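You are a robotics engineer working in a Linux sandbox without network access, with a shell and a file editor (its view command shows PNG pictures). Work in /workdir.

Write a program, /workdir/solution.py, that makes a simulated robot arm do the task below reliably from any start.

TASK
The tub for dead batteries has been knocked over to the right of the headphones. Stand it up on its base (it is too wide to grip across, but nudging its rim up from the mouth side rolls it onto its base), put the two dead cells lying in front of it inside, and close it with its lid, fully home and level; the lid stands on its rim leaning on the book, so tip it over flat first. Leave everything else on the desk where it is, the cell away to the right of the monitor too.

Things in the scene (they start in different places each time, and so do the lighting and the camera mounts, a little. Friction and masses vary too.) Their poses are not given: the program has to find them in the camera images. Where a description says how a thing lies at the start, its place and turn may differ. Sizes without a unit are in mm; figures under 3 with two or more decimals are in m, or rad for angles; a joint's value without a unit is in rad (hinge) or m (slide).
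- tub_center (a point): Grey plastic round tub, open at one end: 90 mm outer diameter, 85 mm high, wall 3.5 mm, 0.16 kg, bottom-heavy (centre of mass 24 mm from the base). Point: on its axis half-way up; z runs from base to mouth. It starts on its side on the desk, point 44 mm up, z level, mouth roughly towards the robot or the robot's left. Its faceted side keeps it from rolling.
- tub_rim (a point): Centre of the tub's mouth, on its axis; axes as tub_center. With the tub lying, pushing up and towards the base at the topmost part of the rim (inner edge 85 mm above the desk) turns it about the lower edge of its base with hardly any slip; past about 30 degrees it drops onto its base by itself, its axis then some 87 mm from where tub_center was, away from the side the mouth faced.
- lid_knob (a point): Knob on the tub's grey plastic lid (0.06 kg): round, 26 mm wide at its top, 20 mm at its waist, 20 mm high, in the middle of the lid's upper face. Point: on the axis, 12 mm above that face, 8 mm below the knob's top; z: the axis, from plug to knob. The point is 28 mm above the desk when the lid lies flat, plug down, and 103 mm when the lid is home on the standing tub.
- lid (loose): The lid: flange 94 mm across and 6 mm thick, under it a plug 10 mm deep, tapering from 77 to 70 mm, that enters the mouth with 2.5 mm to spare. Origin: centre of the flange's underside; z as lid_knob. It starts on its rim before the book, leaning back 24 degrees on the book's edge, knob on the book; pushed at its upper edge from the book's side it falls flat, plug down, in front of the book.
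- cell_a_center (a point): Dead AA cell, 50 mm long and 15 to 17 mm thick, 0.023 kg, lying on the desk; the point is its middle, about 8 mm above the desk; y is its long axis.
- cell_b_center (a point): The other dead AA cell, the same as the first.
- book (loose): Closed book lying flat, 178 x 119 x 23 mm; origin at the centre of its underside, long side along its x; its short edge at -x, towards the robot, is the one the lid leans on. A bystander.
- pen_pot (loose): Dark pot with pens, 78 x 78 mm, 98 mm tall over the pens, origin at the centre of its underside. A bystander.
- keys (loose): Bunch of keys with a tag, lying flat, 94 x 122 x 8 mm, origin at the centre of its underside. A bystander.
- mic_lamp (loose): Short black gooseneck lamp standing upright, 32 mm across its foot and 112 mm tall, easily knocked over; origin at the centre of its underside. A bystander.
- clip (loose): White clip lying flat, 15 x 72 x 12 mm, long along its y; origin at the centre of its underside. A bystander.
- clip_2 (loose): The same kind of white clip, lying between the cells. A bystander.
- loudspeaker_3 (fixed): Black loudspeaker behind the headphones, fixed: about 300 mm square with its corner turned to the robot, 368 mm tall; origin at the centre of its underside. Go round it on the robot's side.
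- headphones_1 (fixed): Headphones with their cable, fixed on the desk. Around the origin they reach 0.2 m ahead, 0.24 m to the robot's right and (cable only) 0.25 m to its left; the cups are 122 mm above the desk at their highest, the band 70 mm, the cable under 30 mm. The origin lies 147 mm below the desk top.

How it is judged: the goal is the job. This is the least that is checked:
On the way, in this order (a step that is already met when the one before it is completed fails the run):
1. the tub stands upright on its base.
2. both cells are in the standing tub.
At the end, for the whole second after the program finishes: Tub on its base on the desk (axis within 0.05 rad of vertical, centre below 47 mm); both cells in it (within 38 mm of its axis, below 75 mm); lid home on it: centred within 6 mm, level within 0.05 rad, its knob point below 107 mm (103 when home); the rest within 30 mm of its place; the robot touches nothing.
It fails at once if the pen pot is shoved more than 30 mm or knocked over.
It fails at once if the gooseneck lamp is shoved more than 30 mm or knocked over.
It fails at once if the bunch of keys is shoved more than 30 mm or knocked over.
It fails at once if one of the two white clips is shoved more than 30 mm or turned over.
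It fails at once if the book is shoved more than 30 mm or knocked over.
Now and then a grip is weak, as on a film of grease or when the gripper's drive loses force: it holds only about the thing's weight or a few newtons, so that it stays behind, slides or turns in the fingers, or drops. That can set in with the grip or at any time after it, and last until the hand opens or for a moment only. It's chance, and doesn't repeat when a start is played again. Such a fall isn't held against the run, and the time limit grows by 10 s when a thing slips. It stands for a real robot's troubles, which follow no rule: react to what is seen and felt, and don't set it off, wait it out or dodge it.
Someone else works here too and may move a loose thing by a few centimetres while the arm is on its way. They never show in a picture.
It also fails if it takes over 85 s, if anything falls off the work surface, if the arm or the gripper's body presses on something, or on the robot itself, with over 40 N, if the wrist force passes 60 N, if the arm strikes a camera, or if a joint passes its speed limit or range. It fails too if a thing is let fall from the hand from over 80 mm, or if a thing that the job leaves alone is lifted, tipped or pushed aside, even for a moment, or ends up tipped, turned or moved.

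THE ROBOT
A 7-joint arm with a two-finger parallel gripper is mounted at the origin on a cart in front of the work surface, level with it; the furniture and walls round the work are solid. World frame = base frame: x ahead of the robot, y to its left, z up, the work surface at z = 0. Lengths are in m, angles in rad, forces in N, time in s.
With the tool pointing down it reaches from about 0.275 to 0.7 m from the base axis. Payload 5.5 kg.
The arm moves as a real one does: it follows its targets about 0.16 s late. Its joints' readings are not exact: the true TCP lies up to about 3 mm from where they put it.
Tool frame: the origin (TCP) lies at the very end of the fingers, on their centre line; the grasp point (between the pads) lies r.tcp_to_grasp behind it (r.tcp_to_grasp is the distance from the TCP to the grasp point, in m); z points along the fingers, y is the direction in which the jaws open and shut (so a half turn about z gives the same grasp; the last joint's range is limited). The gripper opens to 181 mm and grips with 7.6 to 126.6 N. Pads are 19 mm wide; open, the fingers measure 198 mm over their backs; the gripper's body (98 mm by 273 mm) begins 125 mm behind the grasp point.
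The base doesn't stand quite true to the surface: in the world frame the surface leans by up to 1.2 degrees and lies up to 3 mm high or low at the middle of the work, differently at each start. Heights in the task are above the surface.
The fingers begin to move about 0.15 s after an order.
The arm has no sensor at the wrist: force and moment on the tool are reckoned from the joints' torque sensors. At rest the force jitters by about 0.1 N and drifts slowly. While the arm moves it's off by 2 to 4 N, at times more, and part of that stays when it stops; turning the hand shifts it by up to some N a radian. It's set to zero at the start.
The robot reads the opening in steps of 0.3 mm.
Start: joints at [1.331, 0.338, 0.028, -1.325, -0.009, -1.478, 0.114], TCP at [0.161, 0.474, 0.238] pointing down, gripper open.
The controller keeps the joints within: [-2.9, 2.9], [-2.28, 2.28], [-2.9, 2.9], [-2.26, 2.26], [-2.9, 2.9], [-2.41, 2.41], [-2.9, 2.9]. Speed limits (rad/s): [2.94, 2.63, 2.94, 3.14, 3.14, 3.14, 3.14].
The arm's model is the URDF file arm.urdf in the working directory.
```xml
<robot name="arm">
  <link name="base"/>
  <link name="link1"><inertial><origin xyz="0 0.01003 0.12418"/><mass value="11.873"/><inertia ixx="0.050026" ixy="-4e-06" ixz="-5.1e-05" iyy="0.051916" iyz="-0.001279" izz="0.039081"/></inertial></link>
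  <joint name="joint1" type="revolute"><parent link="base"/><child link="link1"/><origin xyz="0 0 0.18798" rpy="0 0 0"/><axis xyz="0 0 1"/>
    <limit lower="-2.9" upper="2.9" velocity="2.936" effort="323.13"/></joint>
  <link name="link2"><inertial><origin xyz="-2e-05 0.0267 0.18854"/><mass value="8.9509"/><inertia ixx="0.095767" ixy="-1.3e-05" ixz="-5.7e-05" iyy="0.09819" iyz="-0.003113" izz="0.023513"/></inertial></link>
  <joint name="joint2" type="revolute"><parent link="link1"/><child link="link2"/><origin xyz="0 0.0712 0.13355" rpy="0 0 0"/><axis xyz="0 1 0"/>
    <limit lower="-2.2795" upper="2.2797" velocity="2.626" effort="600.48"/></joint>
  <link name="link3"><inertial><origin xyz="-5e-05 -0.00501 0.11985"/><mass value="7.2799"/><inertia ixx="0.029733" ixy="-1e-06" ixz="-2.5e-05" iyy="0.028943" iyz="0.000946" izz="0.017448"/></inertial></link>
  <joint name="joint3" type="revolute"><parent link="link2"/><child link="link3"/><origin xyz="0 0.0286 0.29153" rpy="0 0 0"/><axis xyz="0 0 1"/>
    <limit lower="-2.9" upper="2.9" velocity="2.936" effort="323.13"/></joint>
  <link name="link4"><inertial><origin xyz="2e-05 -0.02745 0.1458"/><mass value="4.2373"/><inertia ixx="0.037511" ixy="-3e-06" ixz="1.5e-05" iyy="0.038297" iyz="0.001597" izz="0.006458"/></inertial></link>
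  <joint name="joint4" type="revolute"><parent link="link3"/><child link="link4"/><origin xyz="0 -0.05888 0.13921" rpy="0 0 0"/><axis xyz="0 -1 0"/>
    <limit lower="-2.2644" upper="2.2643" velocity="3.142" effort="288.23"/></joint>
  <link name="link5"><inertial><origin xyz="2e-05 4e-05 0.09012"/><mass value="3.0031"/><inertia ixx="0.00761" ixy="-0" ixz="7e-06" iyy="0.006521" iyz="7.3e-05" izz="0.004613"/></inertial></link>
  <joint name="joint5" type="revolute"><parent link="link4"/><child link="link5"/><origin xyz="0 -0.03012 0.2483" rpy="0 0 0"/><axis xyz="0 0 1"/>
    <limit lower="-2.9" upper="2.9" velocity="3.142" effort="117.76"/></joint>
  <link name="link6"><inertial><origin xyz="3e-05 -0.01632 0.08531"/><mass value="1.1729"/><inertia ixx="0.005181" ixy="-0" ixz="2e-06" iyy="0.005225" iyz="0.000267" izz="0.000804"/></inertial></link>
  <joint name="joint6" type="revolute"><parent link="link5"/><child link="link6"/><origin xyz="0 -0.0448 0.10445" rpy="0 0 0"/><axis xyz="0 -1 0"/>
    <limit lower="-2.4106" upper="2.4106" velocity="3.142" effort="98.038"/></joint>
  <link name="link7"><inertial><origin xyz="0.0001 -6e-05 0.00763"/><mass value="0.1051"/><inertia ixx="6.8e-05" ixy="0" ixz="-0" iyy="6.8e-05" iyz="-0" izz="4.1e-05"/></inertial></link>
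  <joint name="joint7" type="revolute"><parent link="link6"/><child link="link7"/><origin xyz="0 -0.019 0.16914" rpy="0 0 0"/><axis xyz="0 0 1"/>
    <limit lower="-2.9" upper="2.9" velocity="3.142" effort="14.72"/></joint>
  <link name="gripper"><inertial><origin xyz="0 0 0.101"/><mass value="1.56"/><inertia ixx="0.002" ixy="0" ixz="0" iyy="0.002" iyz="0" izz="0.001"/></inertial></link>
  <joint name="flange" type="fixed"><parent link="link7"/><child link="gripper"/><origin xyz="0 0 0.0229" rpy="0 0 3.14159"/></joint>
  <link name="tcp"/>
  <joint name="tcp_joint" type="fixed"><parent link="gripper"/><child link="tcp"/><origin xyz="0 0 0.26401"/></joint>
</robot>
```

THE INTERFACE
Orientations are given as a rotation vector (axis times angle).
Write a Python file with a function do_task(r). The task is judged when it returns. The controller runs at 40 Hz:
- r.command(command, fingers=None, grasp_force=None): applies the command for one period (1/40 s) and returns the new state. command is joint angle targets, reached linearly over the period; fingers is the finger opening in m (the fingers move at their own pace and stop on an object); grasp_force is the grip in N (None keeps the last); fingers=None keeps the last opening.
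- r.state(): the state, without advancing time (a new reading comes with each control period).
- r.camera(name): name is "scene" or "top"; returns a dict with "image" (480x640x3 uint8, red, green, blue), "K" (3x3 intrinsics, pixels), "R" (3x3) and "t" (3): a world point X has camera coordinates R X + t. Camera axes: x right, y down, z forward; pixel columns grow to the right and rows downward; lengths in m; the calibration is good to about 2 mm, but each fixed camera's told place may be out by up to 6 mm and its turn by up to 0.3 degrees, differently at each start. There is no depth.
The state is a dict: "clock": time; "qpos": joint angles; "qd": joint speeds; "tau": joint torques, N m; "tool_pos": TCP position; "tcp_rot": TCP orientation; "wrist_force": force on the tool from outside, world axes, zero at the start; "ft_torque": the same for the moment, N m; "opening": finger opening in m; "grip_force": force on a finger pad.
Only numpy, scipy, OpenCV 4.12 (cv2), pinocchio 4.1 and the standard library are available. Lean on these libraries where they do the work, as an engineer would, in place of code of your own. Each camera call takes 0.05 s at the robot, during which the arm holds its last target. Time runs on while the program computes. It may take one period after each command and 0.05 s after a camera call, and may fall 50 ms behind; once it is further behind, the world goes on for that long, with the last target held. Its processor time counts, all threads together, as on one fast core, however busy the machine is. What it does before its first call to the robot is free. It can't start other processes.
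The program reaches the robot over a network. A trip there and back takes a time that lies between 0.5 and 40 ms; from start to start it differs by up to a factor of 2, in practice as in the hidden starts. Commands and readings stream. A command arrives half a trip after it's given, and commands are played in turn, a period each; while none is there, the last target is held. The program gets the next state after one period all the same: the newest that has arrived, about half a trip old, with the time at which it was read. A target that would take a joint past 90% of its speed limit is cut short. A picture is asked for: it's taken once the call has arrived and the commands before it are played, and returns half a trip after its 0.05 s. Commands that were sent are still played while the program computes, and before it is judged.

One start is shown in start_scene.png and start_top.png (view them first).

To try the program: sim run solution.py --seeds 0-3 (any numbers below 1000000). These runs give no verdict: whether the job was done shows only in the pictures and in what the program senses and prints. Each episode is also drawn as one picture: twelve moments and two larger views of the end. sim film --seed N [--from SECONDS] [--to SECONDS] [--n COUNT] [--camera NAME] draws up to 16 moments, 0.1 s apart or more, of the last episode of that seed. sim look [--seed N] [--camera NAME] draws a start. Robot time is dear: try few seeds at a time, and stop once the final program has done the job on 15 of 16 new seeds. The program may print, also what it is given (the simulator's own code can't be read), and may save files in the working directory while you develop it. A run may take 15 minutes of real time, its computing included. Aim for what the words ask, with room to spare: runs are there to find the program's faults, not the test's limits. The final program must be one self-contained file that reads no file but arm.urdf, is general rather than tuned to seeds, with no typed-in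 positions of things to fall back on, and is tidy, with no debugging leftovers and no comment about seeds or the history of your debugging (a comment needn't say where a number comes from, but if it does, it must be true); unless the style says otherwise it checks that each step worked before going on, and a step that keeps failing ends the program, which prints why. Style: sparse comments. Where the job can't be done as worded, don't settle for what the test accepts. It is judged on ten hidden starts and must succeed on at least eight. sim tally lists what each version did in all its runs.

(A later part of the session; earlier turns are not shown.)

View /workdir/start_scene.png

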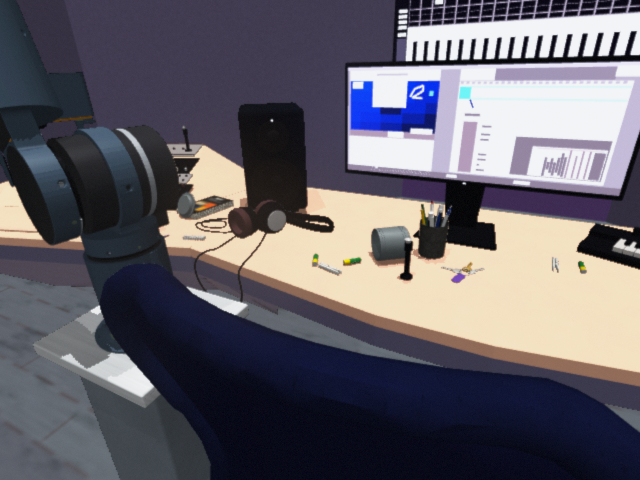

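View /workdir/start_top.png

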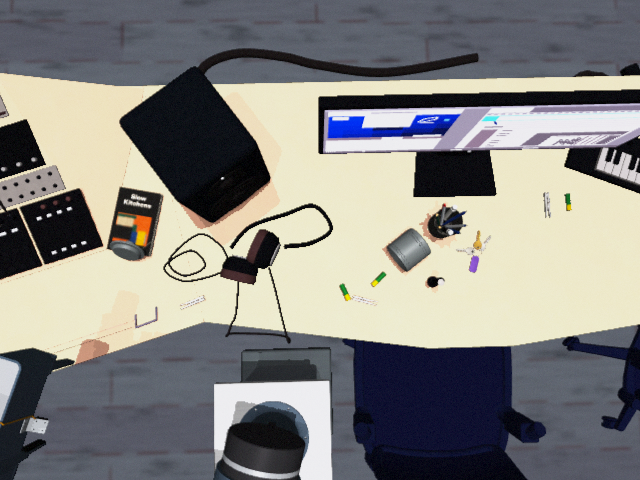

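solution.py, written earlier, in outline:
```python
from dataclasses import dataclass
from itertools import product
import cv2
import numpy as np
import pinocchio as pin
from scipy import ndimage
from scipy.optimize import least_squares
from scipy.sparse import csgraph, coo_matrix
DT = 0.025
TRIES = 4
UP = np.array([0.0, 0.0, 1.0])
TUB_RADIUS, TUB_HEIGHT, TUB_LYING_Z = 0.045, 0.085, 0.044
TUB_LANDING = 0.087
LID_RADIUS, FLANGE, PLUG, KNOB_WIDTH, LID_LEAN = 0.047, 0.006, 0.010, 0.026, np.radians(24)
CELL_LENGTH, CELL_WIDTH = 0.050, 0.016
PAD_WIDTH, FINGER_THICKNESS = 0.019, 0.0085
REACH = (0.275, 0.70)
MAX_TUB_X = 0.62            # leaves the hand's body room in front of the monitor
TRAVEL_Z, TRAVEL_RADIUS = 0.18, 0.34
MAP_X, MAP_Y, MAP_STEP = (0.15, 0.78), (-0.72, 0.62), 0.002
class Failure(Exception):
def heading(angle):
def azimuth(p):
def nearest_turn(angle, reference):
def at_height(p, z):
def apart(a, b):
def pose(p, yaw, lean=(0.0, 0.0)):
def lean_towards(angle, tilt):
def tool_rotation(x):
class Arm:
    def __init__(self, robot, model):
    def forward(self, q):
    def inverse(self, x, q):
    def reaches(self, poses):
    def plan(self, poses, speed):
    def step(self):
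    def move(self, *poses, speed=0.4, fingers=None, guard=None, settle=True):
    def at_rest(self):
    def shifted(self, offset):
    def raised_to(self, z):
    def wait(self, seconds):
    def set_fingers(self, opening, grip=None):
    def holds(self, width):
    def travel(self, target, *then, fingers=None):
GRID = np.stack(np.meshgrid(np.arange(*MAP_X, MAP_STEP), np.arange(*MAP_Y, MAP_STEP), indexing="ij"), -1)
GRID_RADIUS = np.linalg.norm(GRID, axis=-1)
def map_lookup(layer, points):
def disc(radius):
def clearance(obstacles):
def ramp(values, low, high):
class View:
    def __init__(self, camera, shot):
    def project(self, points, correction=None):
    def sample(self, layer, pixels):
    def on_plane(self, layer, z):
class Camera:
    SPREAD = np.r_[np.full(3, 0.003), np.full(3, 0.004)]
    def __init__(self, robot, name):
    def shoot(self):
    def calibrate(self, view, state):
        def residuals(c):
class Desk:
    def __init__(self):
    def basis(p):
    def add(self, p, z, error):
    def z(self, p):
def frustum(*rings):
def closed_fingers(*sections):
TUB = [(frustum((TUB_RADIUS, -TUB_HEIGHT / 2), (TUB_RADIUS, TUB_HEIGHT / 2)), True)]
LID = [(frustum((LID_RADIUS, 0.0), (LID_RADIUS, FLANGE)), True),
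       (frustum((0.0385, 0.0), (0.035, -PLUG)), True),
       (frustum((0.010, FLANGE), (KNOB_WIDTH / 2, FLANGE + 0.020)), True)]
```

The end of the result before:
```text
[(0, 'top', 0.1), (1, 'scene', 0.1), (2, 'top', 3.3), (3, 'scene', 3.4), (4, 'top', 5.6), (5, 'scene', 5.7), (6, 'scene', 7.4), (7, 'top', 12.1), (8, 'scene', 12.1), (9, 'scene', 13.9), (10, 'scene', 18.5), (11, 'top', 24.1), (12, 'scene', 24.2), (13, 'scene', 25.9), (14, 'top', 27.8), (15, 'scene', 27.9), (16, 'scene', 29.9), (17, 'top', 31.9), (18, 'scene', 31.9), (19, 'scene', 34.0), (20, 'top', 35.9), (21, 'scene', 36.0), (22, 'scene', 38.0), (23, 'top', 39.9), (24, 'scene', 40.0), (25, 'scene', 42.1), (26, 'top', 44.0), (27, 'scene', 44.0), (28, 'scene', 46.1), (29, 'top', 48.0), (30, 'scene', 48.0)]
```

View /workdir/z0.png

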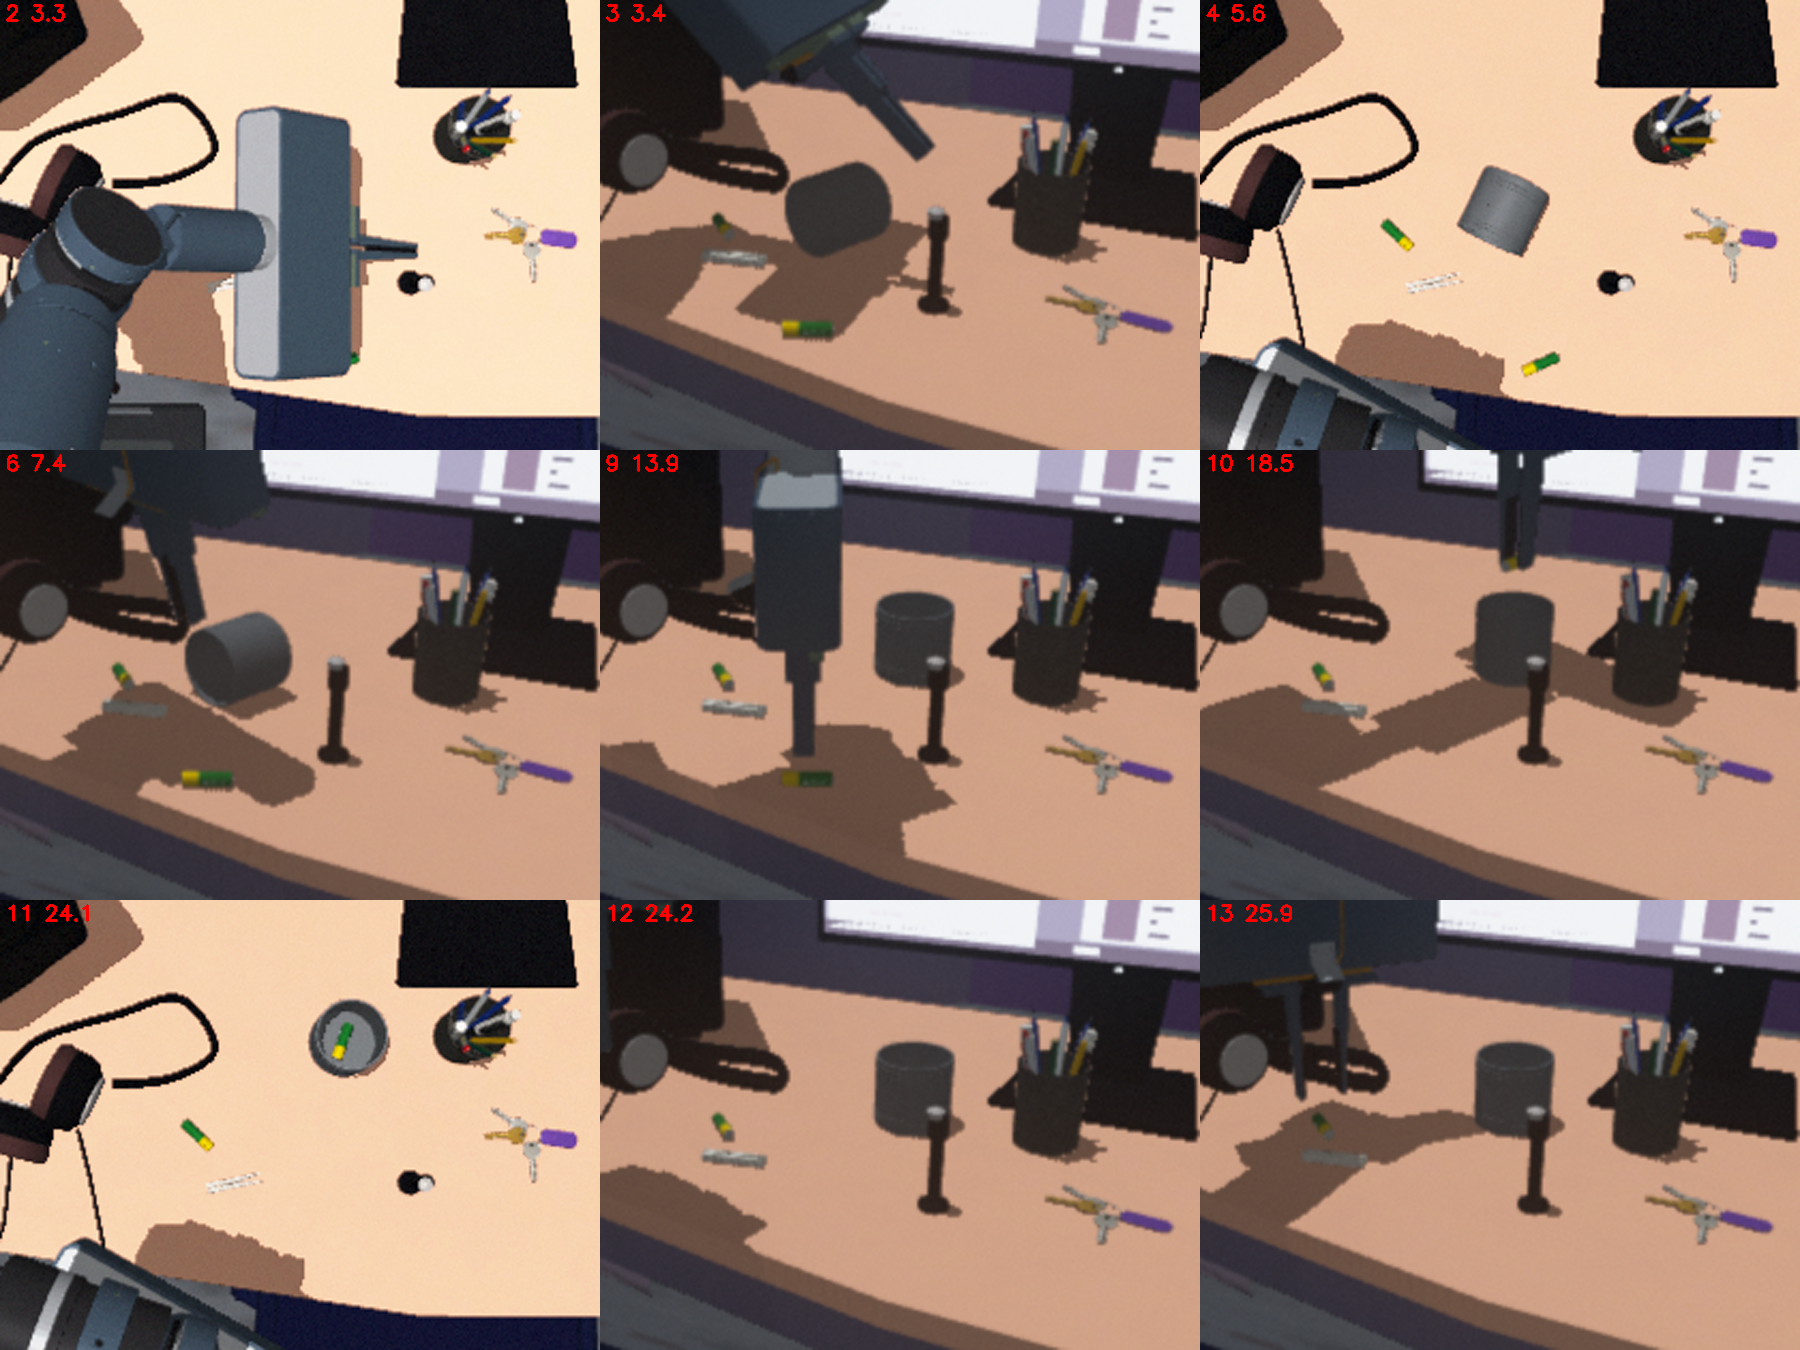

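```bash
cd /workdir; sim film --seed 0 --from 8.4 --to 10.8 --n 16; cat > tl.py <<'E'
import pickle,sys,numpy as np
from solution import *
np.set_printoptions(precision=4,suppress=True,linewidth=150)
log,shots=pickle.load(open(sys.argv[1],'rb'))
M=pin.buildModelFromUrdf('arm.urdf');D=M.createData()
a,b,k=float(sys.argv[2]),float(sys.argv[3]),int(sys.argv[4])
for q,kw,s in log[::k]:
    if a<=s['clock']<=b:
        pin.framesForwardKinematics(M,D,q); p=D.oMf[M.getFrameId('tcp')].translation
        print('%.2f'%s['clock'],(p*1000).round(1),((s['tool_pos']-p)*1000).round(1),s['wrist_force'].round(1),'%.1f %.1f'%(s['opening']*1000,s['grip_force']),abs(s['qd']).max().round(2))
E
python3 tl.py d/r_21567287.pkl 2.4 24.2 6
```

```text
picture: /workdir/pics/part_0_0.png
2.53 [ 439.7 -399.4  149.5] [-13.1  25.1  18.9] [-0.3 -9.3  4. ] 0.6 0.0 0.56
2.68 [ 440. -400.  145.] [-6.4  5.6  4. ] [-0.8 -8.1  0.8] 0.6 0.0 0.26
2.83 [ 440. -400.  145.] [-1.3  2.7  0.2] [-1.4 -7.5  2.6] 0.6 0.0 0.06
2.98 [ 440. -400.  145.] [0.1 1.7 0.9] [-1.1 -7.   2.1] 0.6 0.0 0.02
3.13 [ 440. -400.  145.] [0.1 0.9 1.1] [-0.4 -7.3  1.3] 0.6 0.0 0.01
3.28 [ 440. -400.  145.] [0.5 0.2 1.1] [-0.3 -7.2  2.3] 0.6 0.0 0.01
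3.53 [ 439.9 -399.9  149.1] [ 0.  -0.2 -3.9] [-1.  -7.   2.6] 0.6 0.0 0.0
3.68 [ 434.9 -392.8  167.9] [  5.2  -6.7 -20.6] [-0.3 -7.4 -0.2] 0.6 0.0 0.43
3.83 [ 416.4 -366.8  179.5] [ 14.8 -25.8 -18. ] [ 0.4 -9.6  1.8] 0.6 0.0 1.24
3.98 [ 391.6 -331.9  180. ] [ 22.7 -36.7  -5.7] [-0.2 -7.3  2.9] 0.6 0.0 1.74
4.13 [ 366.5 -296.7  180. ] [ 24.3 -39.1  -1.7] [ 1.8 -9.4  1.9] 0.6 0.0 1.84
4.28 [ 341.5 -261.4  180. ] [ 26.  -38.1  -1. ] [ 1.4 -7.7 -0.2] 0.6 0.0 1.82
4.43 [ 316.5 -226.2  180. ] [ 26.  -38.3  -1. ] [ 2.4 -6.3  0.4] 0.6 0.0 1.77
4.58 [ 291.4 -191.   180. ] [ 25.8 -38.5  -1.1] [ 2.  -7.6  0.2] 0.6 0.0 1.73
4.73 [ 268.1 -158.1  180. ] [ 24.1 -36.6  -1.1] [ 2.  -6.6 -0.6] 0.6 0.0 1.66
4.88 [ 255.9 -141.   180. ] [ 16.7 -24.    0.8] [ 1.8 -5.7 -1.1] 0.6 0.0 1.17
5.03 [ 254.5 -139.   180. ] [  9.1 -10.6   2.7] [ 1.8 -6.  -0.7] 0.6 0.0 0.42
5.18 [ 254.5 -139.   180. ] [ 5.5 -4.8  2. ] [ 0.9 -7.5  0.3] 0.6 0.0 0.09
5.33 [ 254.5 -139.   180. ] [ 2.  -1.6  0.4] [ 2.1 -6.2 -1.1] 0.6 0.0 0.02
5.48 [ 254.5 -139.   180. ] [ 1.  -0.7  0.3] [ 2.5 -6.6 -0.4] 0.6 0.0 0.01
5.80 [ 255.1 -139.4  180. ] [-0.4  0.1  0.1] [ 2.6 -6.6 -0.7] 0.6 0.0 0.0
5.95 [ 271.9 -150.5  180. ] [-17.5  10.8   0.1] [ 2.3 -6.2 -0.7] 8.8 0.0 0.06
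6.10 [ 322.5 -183.8  180. ] [-49.3  33.1  -0.4] [-0.3 -1.8 -2.5] 13.7 0.0 0.42
6.25 [ 383.6 -223.9  178.3] [-60.9  43.2   1.4] [ 1.  -3.7 -0.8] 14.0 0.0 0.66
6.40 [ 424.  -250.4  153.9] [-44.4  31.7  21.1] [ 3.1 -6.2  2.3] 14.0 0.0 0.85
6.55 [ 432.  -255.7  118.1] [-11.2   9.1  35.2] [ 3.8 -6.4  2. ] 14.0 0.0 0.91
6.70 [ 432.  -255.7  110. ] [-2.4  2.2 11.9] [ 3.4 -3.3 -1.9] 14.0 0.0 0.42
6.85 [ 432.  -255.7  110. ] [-0.4  1.1  2.1] [ 1.1 -3.8 -1.2] 14.0 0.0 0.1
7.00 [ 432.  -255.7  110. ] [ 0.8 -0.3  1.9] [ 0.5 -3.3  0.1] 14.0 0.0 0.02
7.15 [ 432.  -255.7  110. ] [ 0.5 -0.5  1.6] [ 0.5 -3.3  0.4] 14.0 0.0 0.01
7.30 [ 432.  -255.7  110. ] [ 0.3 -0.6  1.2] [ 1.2 -3.6  0.2] 14.0 0.0 0.01
7.50 [ 432.  -255.7  106.3] [-0.1 -0.6  3.8] [ 1.9 -4.1  0.3] 14.0 0.0 0.03
7.65 [ 432.  -255.7   93.1] [ 0.7 -1.  12.6] [ 3.4 -4.   1. ] 14.0 0.0 0.2
7.80 [ 432.  -255.7   79.6] [-0.3 -0.5 13.1] [ 3.5 -3.6  0.2] 14.0 0.0 0.26
7.95 [ 432.  -255.7   67.1] [-0.7 -0.4 11.7] [ 2.9 -4.9  0.7] 14.0 0.0 0.27
8.10 [ 432.  -255.7   65. ] [-1.4 -0.1  2.3] [ 3.9 -3.8  0.5] 14.0 0.0 0.13
8.25 [ 432.  -255.7   65. ] [-0.8 -0.3 -0.2] [ 2.8 -5.   1.9] 14.0 0.0 0.03
8.40 [ 435.4 -257.3   65. ] [-3.7  1.2 -0.1] [ 2.2 -4.9  2. ] 14.0 0.0 0.01
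8.55 [ 443.5 -261.2   65. ] [-10.7   4.8  -1.5] [ 1.1 -3.5  1.2] 14.0 0.0 0.12
8.70 [ 451.1 -264.8   66.4] [-8.2  3.8 -2. ] [ 1.4 -4.9  1. ] 14.0 0.0 0.2
8.85 [ 457.2 -267.7   72.2] [-7.1  3.4 -6.4] [ 1.4 -3.8  0.1] 14.0 0.2 0.18
9.00 [ 463.6 -270.7   77.8] [-6.4  3.2 -5.8] [ 0.8 -5.8  0.6] 14.0 0.1 0.19
9.15 [ 470.4 -273.9   82.8] [-6.1  3.1 -4.4] [ 1.  -5.2 -0.2] 14.0 0.1 0.19
9.30 [ 477.4 -277.3   87.3] [-6.5  3.4 -4.1] [ 1.6 -5.4  1.3] 14.0 0.0 0.19
9.45 [ 484.8 -280.8   91.1] [-6.8  3.6 -3.7] [ 1.  -5.  -0.3] 14.0 0.1 0.2
9.60 [ 492.3 -284.4   94.3] [-7.2  3.5 -3.1] [ 1.3 -5.9 -0. ] 14.0 0.0 0.2
9.75 [ 500.1 -288.1   96.9] [-7.6  3.5 -2.6] [ 1.7 -7.2 -0.2] 14.0 0.0 0.2
9.90 [ 508.1 -291.8   98.8] [-7.8  3.5 -2. ] [ 1.7 -6.5  2. ] 14.0 0.0 0.2
10.05 [ 516.1 -295.6  100. ] [-8.   3.5 -1.3] [ 0.4 -5.3  1.2] 14.0 0.0 0.2
10.20 [ 519.9 -297.5  100.5] [-4.1  1.7 -0.7] [ 2.3 -5.3  0.7] 14.0 0.0 0.16
10.35 [ 519.9 -297.5  100.5] [-0.8  0.2 -0.8] [ 2.6 -6.1  0.9] 14.0 0.0 0.02
10.50 [ 520.  -297.5  101.2] [-0.6  0.1 -1.2] [ 2.5 -5.4  0.9] 14.0 0.0 0.01
10.65 [ 519.5 -297.2  120.9] [ -1.2   0.2 -20. ] [ 3.5 -6.1 -0.3] 14.0 0.0 0.17
10.80 [ 504.  -288.   163.4] [ 10.4  -7.3 -45. ] [ 3.6 -5.5 -1.5] 14.0 0.0 0.63
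10.95 [ 453.7 -257.9  179.6] [ 44.2 -29.5 -23.9] [ 2.9 -5.3 -4. ] 14.0 0.0 0.64
11.10 [ 389.6 -219.7  180. ] [ 66.6 -41.7  -1.7] [ 3.3 -7.8  0.2] 14.0 0.0 0.7
11.25 [ 325.4 -181.3  180. ] [ 68.1 -41.6   1.3] [ 1.8 -5.9 -0. ] 14.0 0.0 0.73
11.40 [ 273.  -150.1  180. ] [ 57.8 -35.5   2.5] [ 2.7 -5.1 -0.7] 14.0 0.0 0.7
11.55 [ 255.2 -139.4  180. ] [ 27.7 -16.9   3.6] [ 1.2 -3.4 -0.8] 14.0 0.0 0.43
11.70 [ 254.5 -139.   180. ] [ 8.7 -5.4  3.4] [ 2.9 -5.2 -0.2] 14.0 0.0 0.11
11.85 [ 254.5 -139.   180. ] [ 2.5 -2.   0.7] [ 4.2 -6.1 -1.4] 14.0 0.0 0.03
12.00 [ 254.5 -139.   180. ] [ 0.6 -0.8 -0.3] [ 5.1 -6.  -1.6] 14.0 0.0 0.01
12.33 [ 255.2 -142.3  180. ] [-0.6  3.  -0. ] [ 4.5 -5.5 -1.4] 14.0 0.0 0.0
12.48 [ 262.8 -175.2  180. ] [-9.5 32.5 -0.4] [ 4.8 -2.3 -1.4] 32.2 0.0 0.31
12.63 [ 278.2 -242.5  180. ] [-17.4  67.7   1.6] [ 0.1 -2.6 -0.8] 39.5 0.0 0.87
12.78 [ 292.8 -306.2  170.3] [-15.1  69.1  11.3] [ 3.9 -5.4  0.4] 40.1 0.0 0.9
12.93 [ 298.8 -332.1  122.3] [-7.9 35.1 43.8] [  1.7 -10.1   3. ] 40.1 0.0 0.77
13.08 [ 299.2 -333.7   64.9] [ 1.1  5.4 56.7] [ 2.7 -8.6  2.8] 40.1 0.0 0.96
13.23 [ 299.2 -333.7   46.3] [-0.5  2.9 24.8] [ 0.5 -8.5 -2.8] 40.1 0.0 0.61
13.38 [ 299.2 -333.7   45.8] [-0.8  3.1  4.5] [-1.6 -7.9 -1.4] 40.1 0.0 0.18
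13.53 [ 299.2 -333.7   45.8] [1.5 0.6 2.6] [-2.6 -6.1  0.1] 40.1 0.0 0.04
13.68 [ 299.2 -333.7   45.8] [ 1.4 -0.2  2.1] [-2.  -7.1  0. ] 40.1 0.0 0.01
13.83 [ 299.2 -333.7   45.8] [ 0.8 -0.   1. ] [-1.2 -7.2 -0.2] 40.1 0.0 0.02
14.04 [ 299.2 -333.7   43.9] [0.4 0.2 2. ] [-1.7 -6.4  0.4] 40.1 0.0 0.01
14.19 [ 299.1 -333.7   32.8] [ 1.1 -0.4 10.2] [-1.  -7.3  1.5] 40.1 0.0 0.14
14.34 [ 299.2 -333.7   25. ] [0.4 0.2 7.7] [-0.5 -8.1 -0.3] 40.1 0.0 0.17
14.49 [ 299.2 -333.7   24.1] [-0.7  1.2  0.7] [ 0.5 -8.7 -0.3] 40.1 0.0 0.05
14.64 [ 299.2 -333.7   19.9] [0.5 0.1 3.7] [ 0.1 -9.1 -0.5] 40.1 0.0 0.06
14.79 [ 299.2 -333.7   15.4] [ 0.7 -0.1  4.8] [ 0.7 -8.3 -0.8] 40.1 0.0 0.08
14.94 [ 299.2 -333.7   10.9] [0.4 0.2 4.4] [ 1.2 -8.4 -0.7] 40.1 0.0 0.08
15.09 [ 299.2 -333.7    6.4] [0.3 0.3 4.3] [ 0.1 -8.2  0.6] 40.1 0.0 0.08
15.24 [ 299.2 -333.7    3.8] [0.3 0.3 2.6] [ 0.  -8.7  0.7] 40.1 0.0 0.07
15.39 [ 299.2 -333.7    3.8] [0.1 0.5 0.1] [-0.  -9.1 -0.1] 40.1 0.0 0.02
15.54 [ 299.2 -333.7    3.8] [ 0.4  0.3 -0.1] [-0.4 -9.3 -0.1] 35.3 0.0 0.0
15.69 [ 299.2 -333.7    3.8] [ 0.4  0.3 -0.1] [-0.1 -9.2  0.2] 16.4 19.8 0.0
15.84 [ 299.1 -333.7    7.5] [ 0.1  0.1 -3.7] [-0.3 -9.2 -0.3] 16.4 19.8 0.01
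15.99 [ 299.1 -333.7   20.7] [ -3.1   2.5 -15.7] [-0.1 -8.3 -2. ] 16.4 19.8 0.21
16.14 [ 299.1 -333.7   32.5] [ -3.9   3.2 -15.1] [-0.7 -7.5 -2. ] 16.4 19.8 0.23
16.29 [ 299.2 -333.7   33.9] [ 0.2 -0.4 -2.6] [-0.2 -7.5  0.1] 16.4 19.8 0.1
16.44 [ 299.1 -333.7   44. ] [-0.5  0.2 -9.6] [-0.3 -7.6 -1.6] 16.4 19.8 0.1
16.59 [ 299.2 -333.7   82.3] [ -2.7   2.1 -36.9] [ 0.3 -6.9 -4. ] 16.4 19.8 0.47
16.74 [ 306.9 -333.9  126.7] [ -9.4   1.5 -44.8] [-0.3 -6.  -2.9] 16.4 19.8 0.79
16.89 [ 342.  -334.9  144. ] [-33.   -2.1 -19.1] [-0.1 -9.3  1.1] 16.4 19.8 0.65
17.04 [ 393.5 -336.3  145. ] [-49.3  -3.8   2.9] [-0.9 -5.9  2.7] 16.4 19.8 0.79
17.19 [ 446.  -337.7  145. ] [-53.6  -3.1   5.8] [ 1.  -5.4 -2.3] 16.4 19.8 0.93
17.34 [ 498.5 -339.1  145. ] [-54.6  -2.6   5.1] [ 1.1 -7.7 -2.1] 16.4 19.8 1.09
17.49 [ 549.2 -340.5  143.6] [-52.6  -2.9   7.3] [ 1.5 -8.1 -2.5] 16.4 19.8 1.29
17.64 [ 580.3 -341.3  135.3] [-33.9  -3.8  13.2] [ 3.  -6.4 -2. ] 16.4 19.8 1.18
17.79 [ 585.6 -341.4  129.6] [-9.9 -3.6  7.3] [ 3.1 -3.  -0.3] 16.4 19.8 0.43
17.94 [ 585.6 -341.4  129.4] [-3.4 -2.7  1.7] [ 2.9 -3.9 -1.7] 16.4 19.8 0.07
18.09 [ 585.6 -341.4  129.4] [-1.2 -1.9  3.1] [ 3.3 -3.9  0.2] 16.4 19.8 0.02
18.24 [ 585.6 -341.4  129.4] [-0.1 -1.1  3. ] [ 2.5 -4.4 -0.8] 16.4 19.8 0.02
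18.39 [ 585.6 -341.4  129.4] [-0.1 -0.4  1.1] [ 3.4 -5.7 -0.7] 16.4 19.8 0.02
18.59 [ 585.6 -341.4  128.8] [-0.1 -0.1  0.8] [ 3.7 -5.7  0.2] 16.4 19.8 0.0
18.74 [ 585.6 -341.4  126. ] [-0.2 -0.1  3.4] [ 3.3 -5.7  0.1] 16.4 19.8 0.0
18.89 [ 585.6 -341.4  124.5] [ 1.8 -1.   4.4] [ 4.9 -6.8  0.4] 16.4 19.8 0.06
19.04 [ 585.6 -341.4  124.4] [ 0.7 -0.5  1.6] [ 4.9 -6.9 -0.6] 16.4 19.8 0.04
19.19 [ 585.6 -341.4  123.5] [ 0.3 -0.3  1.6] [ 4.7 -6.1 -0.4] 16.4 19.8 0.01
19.34 [ 585.6 -341.4  112. ] [ 0.8 -0.5 10.6] [ 3.4 -6.2 -0.2] 16.4 19.8 0.13
19.49 [ 585.6 -341.4   98.5] [ 0.2 -0.2 13.2] [ 3.9 -4.7 -0.2] 16.4 19.8 0.21
19.64 [ 585.6 -341.4   85. ] [-0.3 -0.  12.9] [ 3.8 -2.7  1.1] 16.4 19.8 0.22
19.79 [ 585.6 -341.4   71.5] [-0.2 -0.1 13.1] [ 2.6 -4.4  0.7] 16.4 19.8 0.21
19.94 [ 585.6 -341.4   60.3] [-0.1 -0.1 11. ] [ 2.6 -4.   0.5] 16.4 19.8 0.2
20.09 [ 585.6 -341.4   58.9] [-0.8  0.2  2.3] [ 3.1 -2.1 -0.3] 16.4 19.8 0.07
20.24 [ 585.6 -341.4   52.5] [ 0.2 -0.2  5.9] [ 2.7 -3.3  0.1] 16.4 19.8 0.08
20.39 [ 585.6 -341.4   45. ] [ 0.4 -0.3  7.9] [ 3.2 -4.8  0.7] 16.4 19.8 0.1
20.54 [ 585.6 -341.4   37.5] [-0.1 -0.1  7.4] [ 4.8 -4.9 -0.8] 16.4 19.8 0.11
20.69 [ 585.6 -341.4   30.1] [-0.1 -0.1  7.1] [ 4.4 -4.4 -1.2] 16.4 19.8 0.11
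20.84 [ 585.6 -341.4   27.4] [-0.3 -0.   2.9] [ 3.3 -4.8  0.1] 16.4 19.8 0.07
20.99 [ 585.6 -341.4   27.4] [-0.4  0.   0.1] [ 2.5 -4.3 -0.5] 16.4 19.8 0.02
21.14 [ 585.6 -341.4   27.4] [-0.  -0.1  0. ] [ 2.4 -4.2 -0.1] 20.4 0.0 0.0
21.29 [ 585.6 -341.4   27.4] [-0.1 -0.1 -0.1] [ 2.4 -4.1  0. ] 23.7 0.0 0.0
21.44 [ 585.6 -341.4   28.1] [-0.1 -0.1 -0.7] [ 2.4 -4.   0.2] 24.0 0.0 0.0
21.59 [ 585.6 -341.4   38.8] [ -0.1  -0.1 -11.4] [ 2.7 -4.2 -0.1] 24.0 0.0 0.0
21.74 [ 585.6 -341.4   64.9] [ -5.8   2.7 -31.5] [ 2.7 -2.2 -4.2] 24.0 0.0 0.3
21.89 [ 585.6 -341.4   89.9] [ -2.6   1.1 -29.2] [ 3.5 -5.9 -0.9] 24.0 0.0 0.39
22.04 [ 585.6 -341.4   99. ] [ -1.    0.3 -13.9] [ 2.2 -3.6 -0.2] 24.0 0.0 0.26
22.19 [ 585.6 -341.4   99.6] [-0.5  0.1 -4. ] [ 3.  -4.4 -1.5] 24.0 0.0 0.07
22.34 [ 585.6 -341.4  112.3] [ -1.3   0.5 -13.9] [ 2.8 -4.1 -3.1] 24.0 0.0 0.11
22.49 [ 579.2 -337.5  153.3] [  3.8  -2.8 -39.1] [ 3.  -4.3 -4. ] 24.0 0.0 0.46
22.64 [ 544.2 -316.1  178.1] [ 33.2 -20.5 -29.8] [ 3.6 -6.5 -1.6] 24.0 0.0 0.5
22.79 [ 489.2 -282.5  180. ] [ 56.  -34.2  -7.5] [ 6.3 -4.1  0.2] 24.0 0.0 1.64
22.94 [ 432.5 -247.8  180. ] [ 59.6 -36.1   2.1] [ 4.2 -5.8 -0.1] 24.0 0.0 1.69
23.09 [ 375.9 -213.2  180. ] [ 60.3 -36.3   4.8] [ 3.8 -6.8  0.1] 24.0 0.0 1.47
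23.24 [ 319.3 -178.7  180. ] [ 59.9 -35.9   4.5] [ 2.5 -5.1  0.5] 24.0 0.0 1.27
23.39 [ 272.3 -149.9  180. ] [ 50.8 -30.2   4.5] [ 1.6 -5.5 -1.2] 24.0 0.0 1.05
23.54 [ 255.3 -139.5  180. ] [ 24.3 -13.7   5.6] [ 1.9 -5.  -0.7] 24.0 0.0 0.64
23.69 [ 254.5 -139.   180. ] [ 8.5 -3.7  5.9] [ 0.4 -7.2  1.3] 24.0 0.0 0.14
23.84 [ 254.5 -139.   180. ] [ 2.5 -1.1  2.5] [ 2.9 -6.4 -1.6] 24.0 0.0 0.05
23.99 [ 254.5 -139.   180. ] [ 0.9 -0.6  1.1] [ 2.7 -6.2 -2.1] 24.0 0.0 0.02
```

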